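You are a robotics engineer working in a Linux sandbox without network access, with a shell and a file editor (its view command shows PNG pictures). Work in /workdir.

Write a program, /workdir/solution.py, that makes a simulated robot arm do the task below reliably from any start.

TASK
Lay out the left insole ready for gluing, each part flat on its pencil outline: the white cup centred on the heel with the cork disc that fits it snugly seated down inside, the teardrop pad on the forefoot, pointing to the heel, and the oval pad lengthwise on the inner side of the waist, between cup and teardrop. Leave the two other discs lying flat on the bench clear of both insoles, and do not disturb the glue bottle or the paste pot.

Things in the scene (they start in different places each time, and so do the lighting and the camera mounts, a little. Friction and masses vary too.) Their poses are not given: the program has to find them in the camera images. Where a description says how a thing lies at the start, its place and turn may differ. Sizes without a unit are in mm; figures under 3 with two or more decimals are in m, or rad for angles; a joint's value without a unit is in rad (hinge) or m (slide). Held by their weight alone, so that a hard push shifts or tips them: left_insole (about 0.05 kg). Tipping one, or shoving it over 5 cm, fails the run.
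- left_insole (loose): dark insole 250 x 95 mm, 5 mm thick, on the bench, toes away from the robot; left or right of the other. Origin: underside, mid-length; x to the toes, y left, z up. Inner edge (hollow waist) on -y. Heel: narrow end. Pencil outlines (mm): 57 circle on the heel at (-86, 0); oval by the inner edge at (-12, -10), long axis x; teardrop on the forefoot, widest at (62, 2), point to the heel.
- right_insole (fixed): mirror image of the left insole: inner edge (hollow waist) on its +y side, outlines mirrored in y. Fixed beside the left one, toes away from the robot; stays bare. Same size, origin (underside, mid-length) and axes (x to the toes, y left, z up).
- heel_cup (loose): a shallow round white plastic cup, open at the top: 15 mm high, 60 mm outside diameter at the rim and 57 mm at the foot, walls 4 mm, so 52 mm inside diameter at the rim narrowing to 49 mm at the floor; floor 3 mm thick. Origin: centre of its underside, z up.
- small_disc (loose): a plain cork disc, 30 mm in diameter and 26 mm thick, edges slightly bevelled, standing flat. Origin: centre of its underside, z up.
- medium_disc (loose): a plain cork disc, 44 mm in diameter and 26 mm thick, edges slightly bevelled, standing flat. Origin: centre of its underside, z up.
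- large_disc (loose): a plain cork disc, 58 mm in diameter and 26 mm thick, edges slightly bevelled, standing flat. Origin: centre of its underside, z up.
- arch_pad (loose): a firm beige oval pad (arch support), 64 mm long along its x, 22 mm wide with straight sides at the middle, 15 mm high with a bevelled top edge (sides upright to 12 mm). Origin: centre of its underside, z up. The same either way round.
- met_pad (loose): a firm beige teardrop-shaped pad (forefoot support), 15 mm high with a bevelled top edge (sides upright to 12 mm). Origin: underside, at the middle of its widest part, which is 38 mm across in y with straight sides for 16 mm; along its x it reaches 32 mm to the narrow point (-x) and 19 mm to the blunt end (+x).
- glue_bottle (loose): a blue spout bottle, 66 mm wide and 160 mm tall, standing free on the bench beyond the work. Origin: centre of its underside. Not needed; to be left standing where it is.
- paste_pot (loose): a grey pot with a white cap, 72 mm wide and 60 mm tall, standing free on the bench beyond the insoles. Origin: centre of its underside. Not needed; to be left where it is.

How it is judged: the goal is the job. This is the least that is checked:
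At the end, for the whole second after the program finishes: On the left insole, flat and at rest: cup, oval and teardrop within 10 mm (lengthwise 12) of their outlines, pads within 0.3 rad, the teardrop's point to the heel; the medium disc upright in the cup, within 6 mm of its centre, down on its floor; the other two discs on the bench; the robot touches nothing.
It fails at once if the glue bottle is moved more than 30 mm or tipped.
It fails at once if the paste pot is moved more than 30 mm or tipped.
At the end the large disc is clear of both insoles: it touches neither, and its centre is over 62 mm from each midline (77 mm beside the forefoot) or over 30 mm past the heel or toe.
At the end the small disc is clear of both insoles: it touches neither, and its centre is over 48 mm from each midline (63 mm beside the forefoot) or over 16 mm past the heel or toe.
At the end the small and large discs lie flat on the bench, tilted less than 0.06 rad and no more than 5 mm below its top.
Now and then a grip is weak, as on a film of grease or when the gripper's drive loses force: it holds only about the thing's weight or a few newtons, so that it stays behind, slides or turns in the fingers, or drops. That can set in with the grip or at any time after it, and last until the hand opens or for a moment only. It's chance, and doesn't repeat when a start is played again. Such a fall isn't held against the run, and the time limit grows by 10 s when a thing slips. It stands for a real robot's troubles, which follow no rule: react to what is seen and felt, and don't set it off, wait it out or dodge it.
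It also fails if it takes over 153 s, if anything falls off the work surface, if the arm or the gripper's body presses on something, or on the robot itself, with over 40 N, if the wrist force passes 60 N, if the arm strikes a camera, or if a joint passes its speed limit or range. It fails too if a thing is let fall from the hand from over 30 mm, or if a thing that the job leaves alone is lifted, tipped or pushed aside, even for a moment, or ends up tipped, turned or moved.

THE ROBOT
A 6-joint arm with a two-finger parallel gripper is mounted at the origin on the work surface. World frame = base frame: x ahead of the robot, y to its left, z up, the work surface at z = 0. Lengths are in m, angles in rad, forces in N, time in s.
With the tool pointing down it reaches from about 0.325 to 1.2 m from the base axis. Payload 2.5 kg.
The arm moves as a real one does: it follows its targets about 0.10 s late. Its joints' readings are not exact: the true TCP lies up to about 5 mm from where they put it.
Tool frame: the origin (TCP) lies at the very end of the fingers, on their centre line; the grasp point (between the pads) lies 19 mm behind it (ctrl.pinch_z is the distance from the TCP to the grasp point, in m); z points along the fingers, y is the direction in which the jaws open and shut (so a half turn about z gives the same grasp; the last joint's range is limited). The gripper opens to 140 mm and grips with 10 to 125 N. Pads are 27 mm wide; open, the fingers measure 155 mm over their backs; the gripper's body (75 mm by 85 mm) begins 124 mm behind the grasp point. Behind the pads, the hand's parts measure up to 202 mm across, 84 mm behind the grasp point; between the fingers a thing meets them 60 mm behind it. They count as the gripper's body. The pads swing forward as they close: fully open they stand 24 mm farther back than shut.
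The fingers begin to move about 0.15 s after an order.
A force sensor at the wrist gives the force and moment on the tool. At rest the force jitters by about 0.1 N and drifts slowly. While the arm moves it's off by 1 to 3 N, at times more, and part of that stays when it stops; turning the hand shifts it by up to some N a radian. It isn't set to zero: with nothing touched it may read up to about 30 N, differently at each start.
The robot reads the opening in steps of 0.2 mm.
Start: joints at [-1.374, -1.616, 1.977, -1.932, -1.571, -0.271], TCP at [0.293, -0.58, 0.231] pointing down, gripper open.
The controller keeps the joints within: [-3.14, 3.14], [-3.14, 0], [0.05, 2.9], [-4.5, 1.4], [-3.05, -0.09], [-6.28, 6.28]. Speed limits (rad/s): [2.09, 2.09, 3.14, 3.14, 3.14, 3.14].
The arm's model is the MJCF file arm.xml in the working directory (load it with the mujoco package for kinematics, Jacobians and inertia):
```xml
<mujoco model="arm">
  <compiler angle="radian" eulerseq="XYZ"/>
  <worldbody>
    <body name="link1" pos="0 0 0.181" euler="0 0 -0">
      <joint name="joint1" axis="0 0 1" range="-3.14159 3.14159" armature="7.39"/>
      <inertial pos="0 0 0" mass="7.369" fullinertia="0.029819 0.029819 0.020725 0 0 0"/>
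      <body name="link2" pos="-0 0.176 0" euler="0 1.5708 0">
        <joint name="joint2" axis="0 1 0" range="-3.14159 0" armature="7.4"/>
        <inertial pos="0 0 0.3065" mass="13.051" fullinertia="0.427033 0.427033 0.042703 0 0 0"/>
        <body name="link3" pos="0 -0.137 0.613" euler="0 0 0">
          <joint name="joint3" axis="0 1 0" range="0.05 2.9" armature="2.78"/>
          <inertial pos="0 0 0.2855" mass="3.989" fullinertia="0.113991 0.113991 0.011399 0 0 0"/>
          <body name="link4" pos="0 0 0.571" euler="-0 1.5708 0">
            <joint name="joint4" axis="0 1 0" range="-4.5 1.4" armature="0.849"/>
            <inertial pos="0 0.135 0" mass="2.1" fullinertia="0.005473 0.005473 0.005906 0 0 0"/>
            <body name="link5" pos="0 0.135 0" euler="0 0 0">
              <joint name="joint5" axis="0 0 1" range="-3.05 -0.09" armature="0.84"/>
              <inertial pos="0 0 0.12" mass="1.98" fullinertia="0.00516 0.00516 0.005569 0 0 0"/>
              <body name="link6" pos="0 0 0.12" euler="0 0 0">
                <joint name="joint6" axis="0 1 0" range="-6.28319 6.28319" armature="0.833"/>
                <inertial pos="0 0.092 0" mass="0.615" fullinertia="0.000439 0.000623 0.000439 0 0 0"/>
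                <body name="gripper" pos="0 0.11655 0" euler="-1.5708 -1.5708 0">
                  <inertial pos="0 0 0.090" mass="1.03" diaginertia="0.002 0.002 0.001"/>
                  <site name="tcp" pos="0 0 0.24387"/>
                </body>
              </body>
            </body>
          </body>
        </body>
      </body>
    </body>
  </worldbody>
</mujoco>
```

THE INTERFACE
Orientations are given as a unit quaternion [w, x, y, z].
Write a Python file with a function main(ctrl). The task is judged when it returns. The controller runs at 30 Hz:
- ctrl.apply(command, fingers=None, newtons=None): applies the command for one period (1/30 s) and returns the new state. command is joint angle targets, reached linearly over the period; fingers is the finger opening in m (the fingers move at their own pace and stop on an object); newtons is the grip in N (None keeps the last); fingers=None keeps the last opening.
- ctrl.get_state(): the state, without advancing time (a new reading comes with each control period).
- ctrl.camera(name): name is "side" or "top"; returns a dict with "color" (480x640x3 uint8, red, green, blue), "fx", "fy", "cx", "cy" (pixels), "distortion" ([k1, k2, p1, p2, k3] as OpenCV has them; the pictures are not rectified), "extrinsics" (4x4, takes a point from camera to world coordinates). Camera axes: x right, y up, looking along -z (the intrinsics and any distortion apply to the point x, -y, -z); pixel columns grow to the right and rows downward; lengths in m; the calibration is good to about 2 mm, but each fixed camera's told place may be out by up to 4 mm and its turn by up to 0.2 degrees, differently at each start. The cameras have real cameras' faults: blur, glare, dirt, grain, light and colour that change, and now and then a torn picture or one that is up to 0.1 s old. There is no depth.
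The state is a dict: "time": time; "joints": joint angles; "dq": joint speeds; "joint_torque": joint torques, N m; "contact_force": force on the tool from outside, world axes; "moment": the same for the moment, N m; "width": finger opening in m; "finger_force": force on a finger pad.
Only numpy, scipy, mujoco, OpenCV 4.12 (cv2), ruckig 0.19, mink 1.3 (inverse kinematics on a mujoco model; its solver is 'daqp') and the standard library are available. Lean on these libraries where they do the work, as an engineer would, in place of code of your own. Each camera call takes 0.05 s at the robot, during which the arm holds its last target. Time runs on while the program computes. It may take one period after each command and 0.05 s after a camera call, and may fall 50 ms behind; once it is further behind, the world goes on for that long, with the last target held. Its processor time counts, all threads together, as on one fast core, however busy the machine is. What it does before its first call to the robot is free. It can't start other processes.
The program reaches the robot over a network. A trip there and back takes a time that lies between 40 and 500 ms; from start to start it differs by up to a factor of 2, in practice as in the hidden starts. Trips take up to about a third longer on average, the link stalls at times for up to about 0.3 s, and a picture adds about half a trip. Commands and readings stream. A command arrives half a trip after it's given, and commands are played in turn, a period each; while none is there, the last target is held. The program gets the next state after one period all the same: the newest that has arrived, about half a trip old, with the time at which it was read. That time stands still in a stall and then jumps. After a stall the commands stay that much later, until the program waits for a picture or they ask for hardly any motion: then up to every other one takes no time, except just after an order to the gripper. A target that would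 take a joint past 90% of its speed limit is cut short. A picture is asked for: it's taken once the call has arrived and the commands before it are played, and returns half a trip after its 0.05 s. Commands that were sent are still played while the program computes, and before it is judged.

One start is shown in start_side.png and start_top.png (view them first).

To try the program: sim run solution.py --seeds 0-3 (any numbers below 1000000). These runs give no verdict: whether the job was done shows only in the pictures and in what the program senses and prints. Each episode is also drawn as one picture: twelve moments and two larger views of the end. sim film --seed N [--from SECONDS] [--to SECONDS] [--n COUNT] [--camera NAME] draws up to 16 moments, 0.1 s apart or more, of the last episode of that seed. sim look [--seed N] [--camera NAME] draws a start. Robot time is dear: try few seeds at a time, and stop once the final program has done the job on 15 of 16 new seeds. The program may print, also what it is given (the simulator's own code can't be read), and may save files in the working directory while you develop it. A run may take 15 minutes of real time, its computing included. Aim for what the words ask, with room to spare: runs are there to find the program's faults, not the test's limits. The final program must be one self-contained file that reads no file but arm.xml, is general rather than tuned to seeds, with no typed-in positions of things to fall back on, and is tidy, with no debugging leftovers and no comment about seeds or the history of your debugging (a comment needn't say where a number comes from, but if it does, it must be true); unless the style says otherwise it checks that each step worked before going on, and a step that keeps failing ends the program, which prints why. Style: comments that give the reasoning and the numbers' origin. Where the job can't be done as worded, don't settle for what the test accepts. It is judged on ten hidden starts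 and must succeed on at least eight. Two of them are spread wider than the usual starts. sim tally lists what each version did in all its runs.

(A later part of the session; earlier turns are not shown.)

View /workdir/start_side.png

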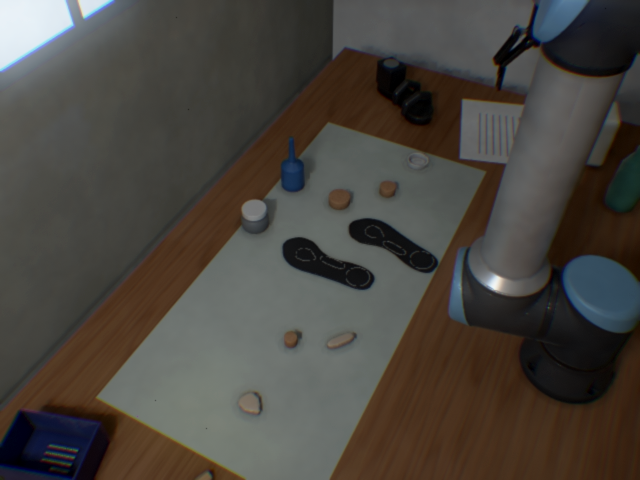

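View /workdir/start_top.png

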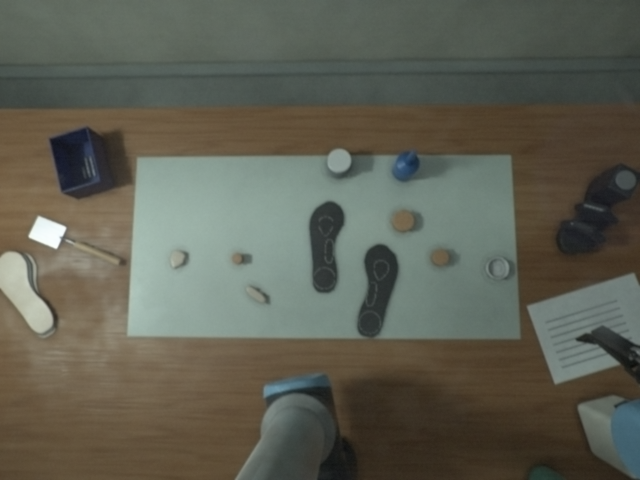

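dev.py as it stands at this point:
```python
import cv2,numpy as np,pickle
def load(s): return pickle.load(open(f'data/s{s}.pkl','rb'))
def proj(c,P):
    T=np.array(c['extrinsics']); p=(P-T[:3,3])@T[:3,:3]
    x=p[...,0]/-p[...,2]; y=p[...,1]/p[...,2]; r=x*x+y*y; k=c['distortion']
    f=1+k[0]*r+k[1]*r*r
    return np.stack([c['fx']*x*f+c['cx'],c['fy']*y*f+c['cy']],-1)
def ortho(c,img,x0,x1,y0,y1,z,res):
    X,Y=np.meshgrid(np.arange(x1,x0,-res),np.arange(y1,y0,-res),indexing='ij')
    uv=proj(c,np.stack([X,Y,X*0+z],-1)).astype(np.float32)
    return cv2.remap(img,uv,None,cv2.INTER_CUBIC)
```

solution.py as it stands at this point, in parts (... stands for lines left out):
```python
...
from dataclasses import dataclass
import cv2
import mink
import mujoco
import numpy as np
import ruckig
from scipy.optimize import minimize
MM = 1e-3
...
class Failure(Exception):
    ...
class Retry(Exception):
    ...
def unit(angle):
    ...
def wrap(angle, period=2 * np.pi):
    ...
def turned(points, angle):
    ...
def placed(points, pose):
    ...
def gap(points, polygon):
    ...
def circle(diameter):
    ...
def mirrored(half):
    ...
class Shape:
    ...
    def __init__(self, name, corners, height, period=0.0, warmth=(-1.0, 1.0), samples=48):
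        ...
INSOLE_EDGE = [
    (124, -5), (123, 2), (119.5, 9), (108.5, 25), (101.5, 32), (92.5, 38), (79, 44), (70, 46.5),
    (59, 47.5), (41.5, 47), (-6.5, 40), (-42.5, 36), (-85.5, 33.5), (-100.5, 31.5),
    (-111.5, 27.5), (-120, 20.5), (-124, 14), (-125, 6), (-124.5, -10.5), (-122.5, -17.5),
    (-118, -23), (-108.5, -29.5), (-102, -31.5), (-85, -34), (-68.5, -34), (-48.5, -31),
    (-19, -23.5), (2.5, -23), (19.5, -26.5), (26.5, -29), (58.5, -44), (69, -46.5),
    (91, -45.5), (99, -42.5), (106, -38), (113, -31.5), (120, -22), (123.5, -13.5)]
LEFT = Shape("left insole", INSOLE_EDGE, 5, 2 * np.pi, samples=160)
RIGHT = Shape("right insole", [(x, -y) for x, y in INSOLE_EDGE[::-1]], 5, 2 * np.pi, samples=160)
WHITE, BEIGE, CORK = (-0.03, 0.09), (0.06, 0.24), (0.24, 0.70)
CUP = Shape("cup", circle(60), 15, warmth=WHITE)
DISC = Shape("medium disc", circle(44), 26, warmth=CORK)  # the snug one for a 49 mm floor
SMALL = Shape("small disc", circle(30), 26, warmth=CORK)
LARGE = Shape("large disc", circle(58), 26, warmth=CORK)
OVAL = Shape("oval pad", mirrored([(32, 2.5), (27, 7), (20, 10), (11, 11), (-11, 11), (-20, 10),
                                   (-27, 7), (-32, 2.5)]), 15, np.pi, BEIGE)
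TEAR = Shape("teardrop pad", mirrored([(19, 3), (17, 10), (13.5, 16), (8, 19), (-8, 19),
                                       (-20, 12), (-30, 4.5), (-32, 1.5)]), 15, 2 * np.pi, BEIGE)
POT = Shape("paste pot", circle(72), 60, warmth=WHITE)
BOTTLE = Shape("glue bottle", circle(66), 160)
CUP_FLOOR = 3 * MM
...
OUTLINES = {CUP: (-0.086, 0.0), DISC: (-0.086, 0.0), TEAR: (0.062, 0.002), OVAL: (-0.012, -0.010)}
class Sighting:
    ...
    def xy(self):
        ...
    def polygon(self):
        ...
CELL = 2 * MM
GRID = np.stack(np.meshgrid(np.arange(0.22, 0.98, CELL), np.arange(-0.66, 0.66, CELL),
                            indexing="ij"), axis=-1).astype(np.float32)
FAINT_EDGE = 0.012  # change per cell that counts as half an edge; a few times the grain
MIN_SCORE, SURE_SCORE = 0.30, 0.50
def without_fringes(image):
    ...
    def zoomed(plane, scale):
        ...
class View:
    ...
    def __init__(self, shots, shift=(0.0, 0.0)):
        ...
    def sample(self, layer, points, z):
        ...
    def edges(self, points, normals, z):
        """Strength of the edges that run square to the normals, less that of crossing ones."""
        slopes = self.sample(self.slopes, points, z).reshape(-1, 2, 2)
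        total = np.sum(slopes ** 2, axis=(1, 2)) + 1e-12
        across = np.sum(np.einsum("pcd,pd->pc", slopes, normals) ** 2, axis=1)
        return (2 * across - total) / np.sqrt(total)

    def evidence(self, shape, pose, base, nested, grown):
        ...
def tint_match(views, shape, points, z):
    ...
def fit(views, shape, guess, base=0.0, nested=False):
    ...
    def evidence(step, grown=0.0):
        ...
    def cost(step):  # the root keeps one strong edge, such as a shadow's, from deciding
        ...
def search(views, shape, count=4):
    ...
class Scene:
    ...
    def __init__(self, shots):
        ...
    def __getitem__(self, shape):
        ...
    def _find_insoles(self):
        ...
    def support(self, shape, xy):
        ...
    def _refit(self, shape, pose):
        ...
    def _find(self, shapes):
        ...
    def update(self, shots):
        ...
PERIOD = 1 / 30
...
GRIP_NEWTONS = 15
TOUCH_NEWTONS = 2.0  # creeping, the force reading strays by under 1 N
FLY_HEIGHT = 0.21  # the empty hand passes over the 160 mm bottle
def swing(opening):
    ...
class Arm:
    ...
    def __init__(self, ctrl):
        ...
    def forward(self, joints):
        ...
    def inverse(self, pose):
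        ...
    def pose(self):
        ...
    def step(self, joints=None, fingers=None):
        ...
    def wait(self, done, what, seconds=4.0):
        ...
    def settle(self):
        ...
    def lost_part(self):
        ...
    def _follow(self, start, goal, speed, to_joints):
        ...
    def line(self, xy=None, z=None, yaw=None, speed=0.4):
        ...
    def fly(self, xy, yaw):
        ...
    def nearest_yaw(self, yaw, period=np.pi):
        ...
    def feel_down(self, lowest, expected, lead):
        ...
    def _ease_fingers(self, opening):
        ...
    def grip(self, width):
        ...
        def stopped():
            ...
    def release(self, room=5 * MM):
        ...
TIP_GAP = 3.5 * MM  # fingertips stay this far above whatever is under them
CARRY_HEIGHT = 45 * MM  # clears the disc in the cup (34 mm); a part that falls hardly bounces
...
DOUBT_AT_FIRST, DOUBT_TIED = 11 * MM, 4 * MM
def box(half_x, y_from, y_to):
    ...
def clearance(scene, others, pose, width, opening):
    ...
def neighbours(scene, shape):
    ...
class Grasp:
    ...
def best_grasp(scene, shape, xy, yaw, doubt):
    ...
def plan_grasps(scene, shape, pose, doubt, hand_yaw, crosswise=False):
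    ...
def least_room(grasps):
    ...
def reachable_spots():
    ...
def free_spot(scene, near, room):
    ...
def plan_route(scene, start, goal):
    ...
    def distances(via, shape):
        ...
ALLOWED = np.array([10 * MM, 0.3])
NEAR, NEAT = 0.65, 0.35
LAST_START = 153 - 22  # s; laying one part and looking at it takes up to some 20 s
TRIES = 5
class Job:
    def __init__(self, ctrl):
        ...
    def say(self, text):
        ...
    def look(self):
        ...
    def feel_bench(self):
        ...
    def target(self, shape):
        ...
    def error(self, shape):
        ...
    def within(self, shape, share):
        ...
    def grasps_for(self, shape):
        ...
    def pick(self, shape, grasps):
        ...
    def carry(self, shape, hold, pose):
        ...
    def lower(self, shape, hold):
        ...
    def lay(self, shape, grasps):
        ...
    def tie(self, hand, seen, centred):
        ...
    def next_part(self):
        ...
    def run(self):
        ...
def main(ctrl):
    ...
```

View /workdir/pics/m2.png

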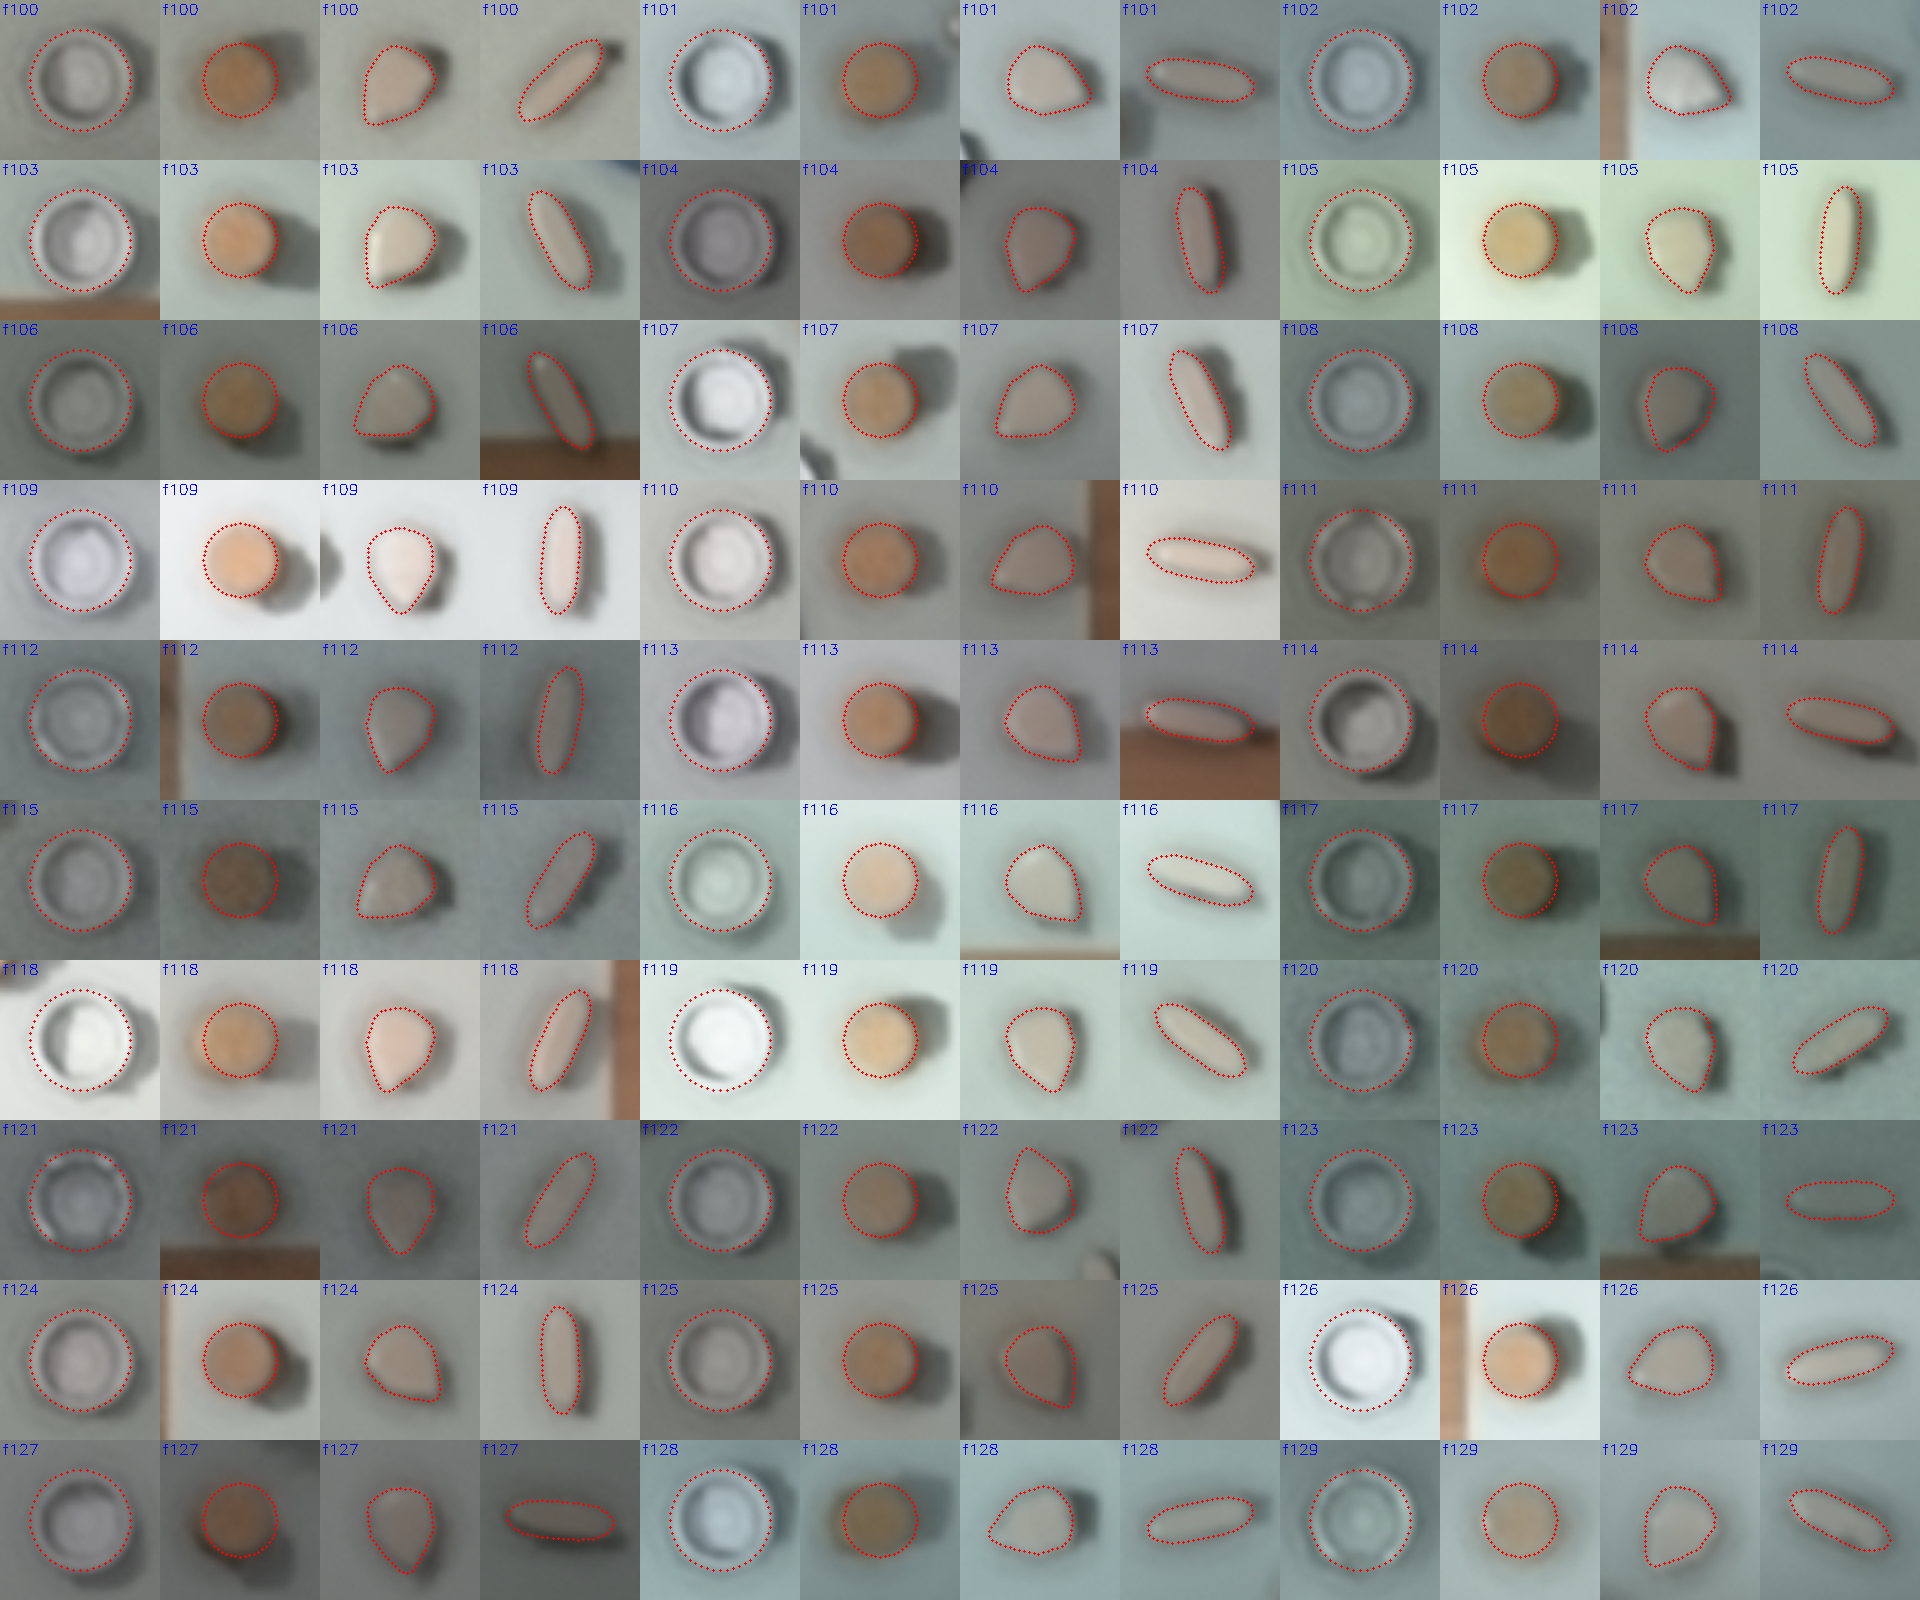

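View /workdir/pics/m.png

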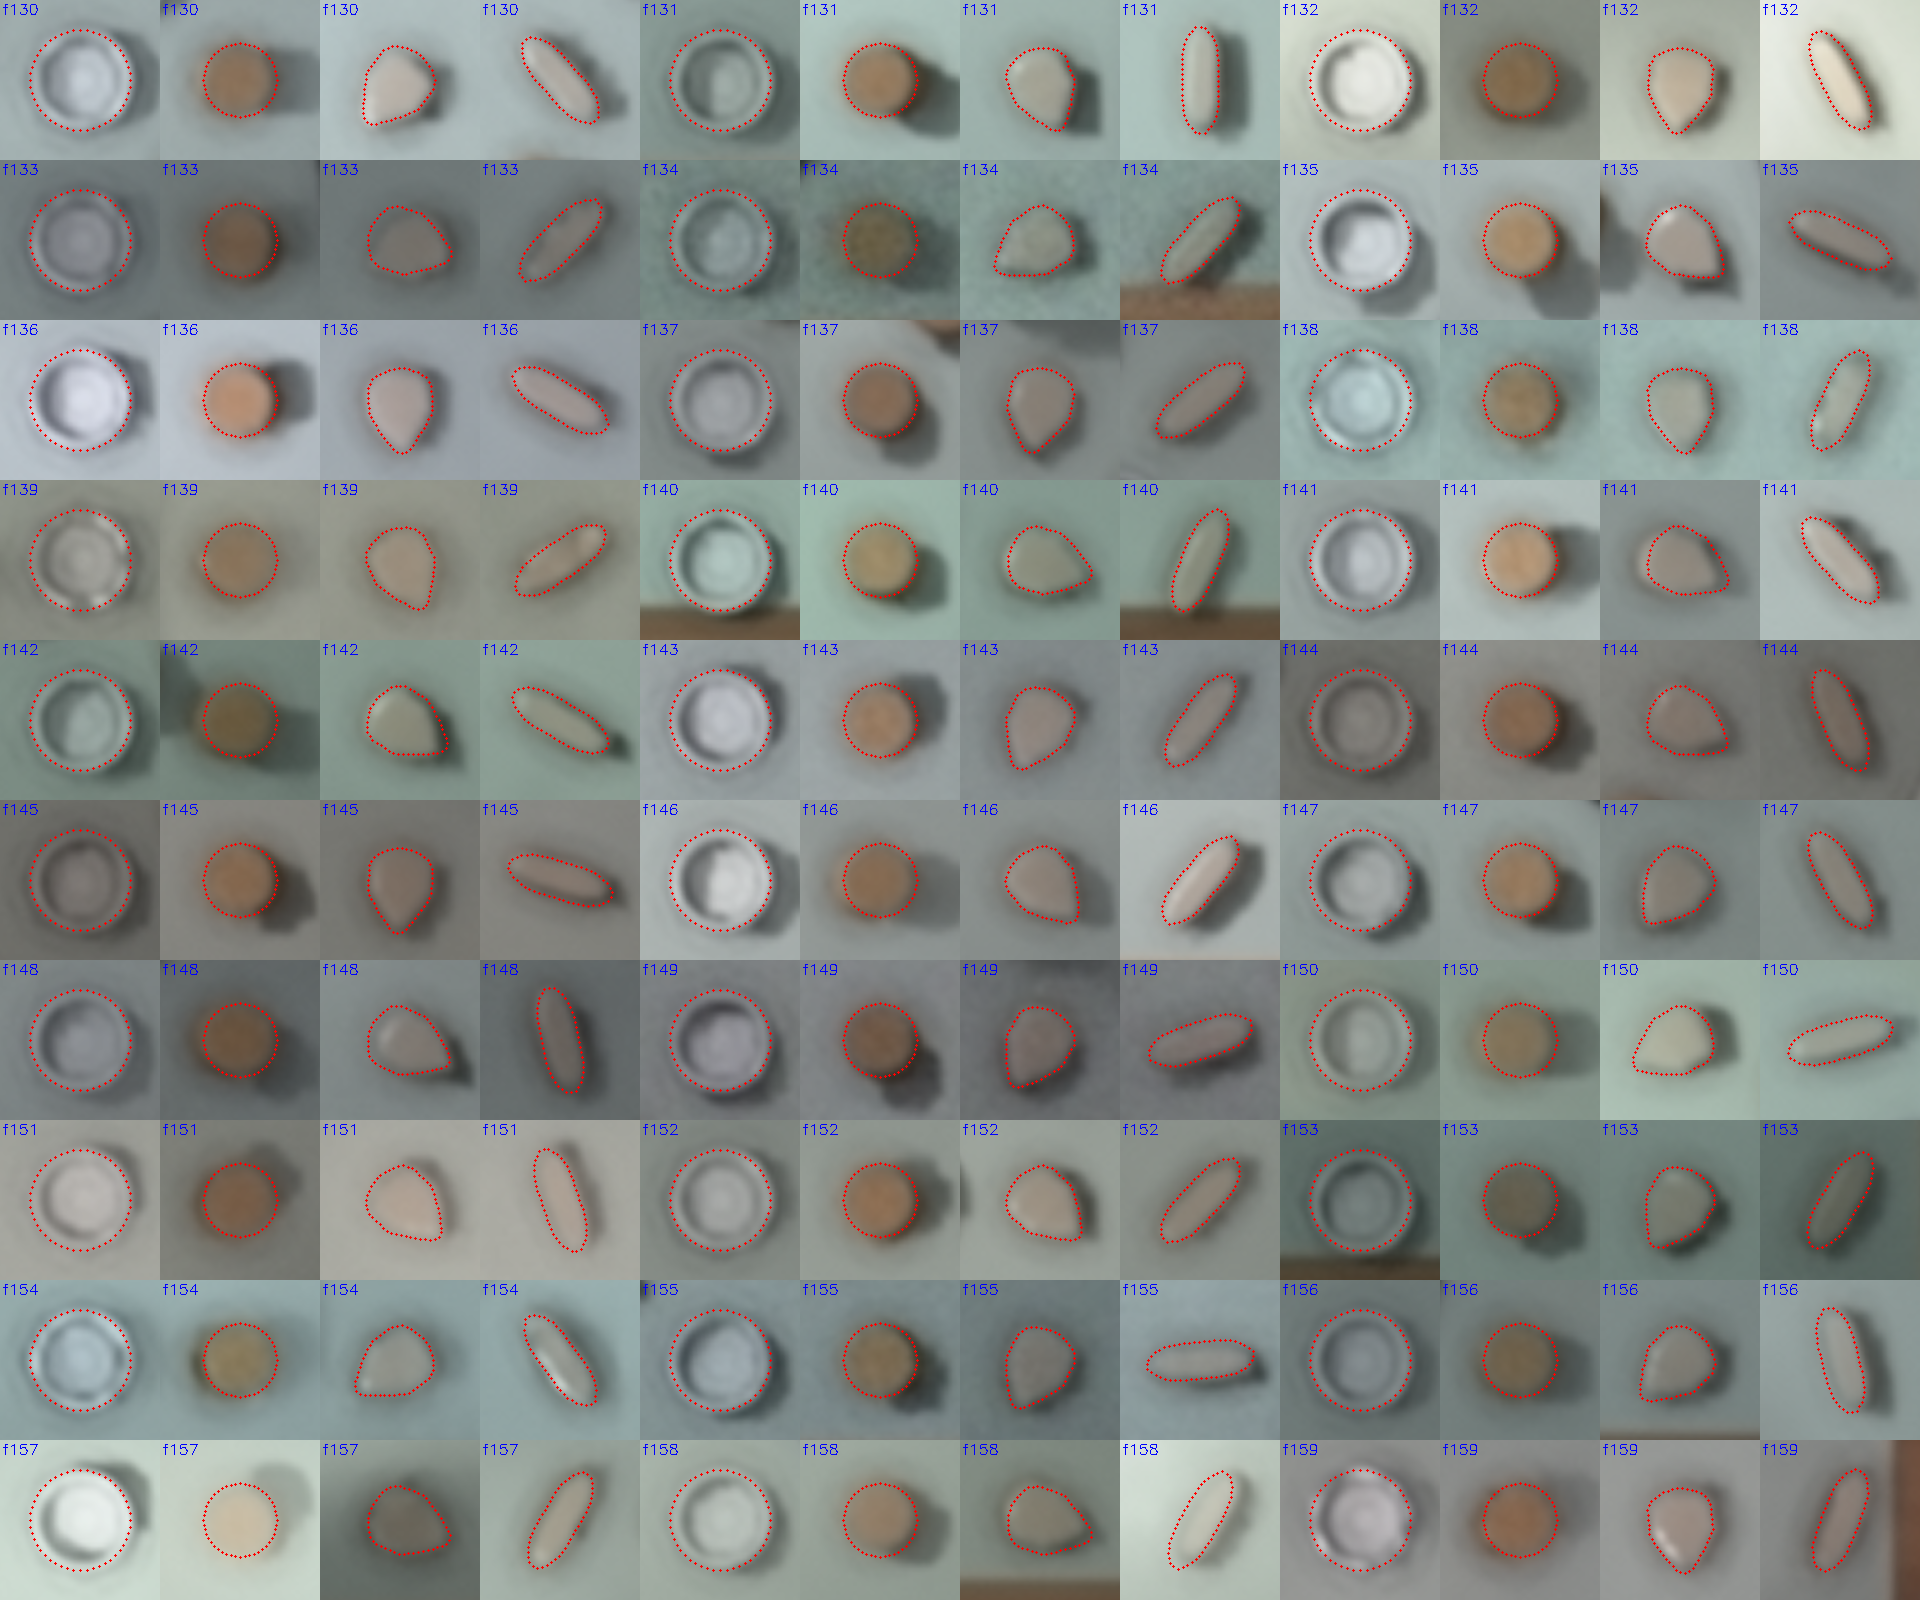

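```bash
cd /workdir; cat > ex.py <<'E'
import dev,numpy as np,cv2,solution as P
from multiprocessing import Pool
def mk(w,sep):
    def edges(self,points,normals,z):
        s=self.sample(self.slopes,points,z).reshape(-1,2,2)*np.array([1,w])[:,None]
        t=np.sum(s**2,2)+1e-12; a=np.einsum('pcd,pd->pc',s,normals)**2
        if not sep: t=t.sum(1);a=a.sum(1)
        r=((2*a-t)/np.sqrt(t))
        return r[:,1] if sep==2 else r.ravel()
    return edges
VAR=[(1,0),(2,0),(3,0),(5,0),(3,1),(3,2)]
def one(s):
    d=dev.load(s); P.View.edges=mk(1,0)
    sc=P.Scene.__new__(P.Scene); sc.views=[P.View(d[n][:3]) for n in d]; sc.things={}; sc._find_insoles(); sc._find([P.POT,P.CUP,P.LARGE,P.DISC,P.SMALL,P.TEAR,P.OVAL])
    W=[cv2.blur(v.sample(v.warmth,P.GRID,.04),(15,15)) for v in sc.views]; m=np.max(W,0); m[:,:60]=0; m[:,-80:]=0; k=np.unravel_index(m.argmin(),m.shape)
    out=[]
    for v in VAR:
        P.View.edges=mk(*v); r=[]
        for sh in (P.DISC,P.TEAR,P.OVAL):
            a,b=[P.fit([x],sh,sc[sh].pose).pose for x in sc.views]; r+=[np.linalg.norm((a-b)[:2])*1e3,abs(a-b)[2]]
        p=sc[P.TEAR].pose; mid=P.placed((-.004,0),p)
        f=[P.fit(sc.views,P.TEAR,np.r_[mid+.004*P.unit(y),y]) for y in p[2]+np.arange(8)*np.pi/4]
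        g=max([x for x in f if np.cos(x.pose[2])>0],key=lambda x:x.score)
        r+=[g.score-max(x.score for x in f if abs(P.wrap(x.pose[2]-g.pose[2]))>.6)]
        r+=[P.fit(sc.views,P.DISC,sc[P.DISC].pose).score-max(P.fit(sc.views,P.DISC,sc[o].pose).score for o in (P.SMALL,P.LARGE))]
        out.append(r)
    gaps=[min(P.gap(sc[o].polygon,sc[i].polygon) for o in (P.SMALL,P.LARGE) for i in (P.LEFT,P.RIGHT)), min(P.gap(sc[o].polygon,sc[i].polygon) for o in (P.TEAR,P.OVAL) for i in (P.LEFT,P.RIGHT)),min(P.gap(sc[o].polygon,sc[i].polygon) for o in (P.TEAR,P.OVAL) for i in (P.SMALL,P.LARGE))]
    return out,[W[0][k],W[1][k],*P.GRID[k],*gaps]
R=Pool(4).map(one,[f'f{i}' for i in range(100,160)]+[0,1,2,5,8,9,10,11,13,16,18,19,20,22,23])
np.set_printoptions(precision=3,suppress=True,linewidth=150)
A=np.array([r[0] for r in R])
for i,v in enumerate(VAR): print(v,A[:,i].mean(0),np.sort(A[:,i,-2])[:4],np.sort(A[:,i,-1])[:3])
print(np.percentile([r[1] for r in R],[0,5,50,95,100],axis=0))
E
python ex.py
```

```text
(1, 0) [2.731 0.    3.085 0.073 3.536 0.036 0.084 0.221] [-0.013  0.013  0.029  0.029] [0.079 0.136 0.138]
(2, 0) [3.146 0.    3.206 0.07  3.002 0.028 0.089 0.226] [0.011 0.012 0.013 0.027] [0.07  0.1   0.122]
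(3, 0) [3.53  0.    3.178 0.067 3.055 0.03  0.096 0.221] [0.008 0.018 0.041 0.049] [0.005 0.05  0.094]
(5, 0) [3.684 0.    2.949 0.05  2.941 0.03  0.1   0.217] [0.011 0.032 0.049 0.055] [0.014 0.045 0.059]
(3, 1) [3.198 0.    2.87  0.063 3.124 0.03  0.072 0.209] [0.001 0.013 0.02  0.02 ] [0.076 0.081 0.083]
(3, 2) [3.808 0.    2.766 0.045 2.593 0.032 0.113 0.211] [0.008 0.015 0.02  0.042] [0.002 0.03  0.041]
[[-0.687 -0.94   0.236 -0.356  0.029  0.028  0.029]
 [-0.656 -0.835  0.715 -0.313  0.039  0.035  0.037]
 [-0.558 -0.688  0.758 -0.262  0.111  0.08   0.12 ]
 [-0.285 -0.536  0.795 -0.215  0.293  0.239  0.491]
 [-0.154 -0.188  0.856  0.008  0.349  0.317  0.592]]
```

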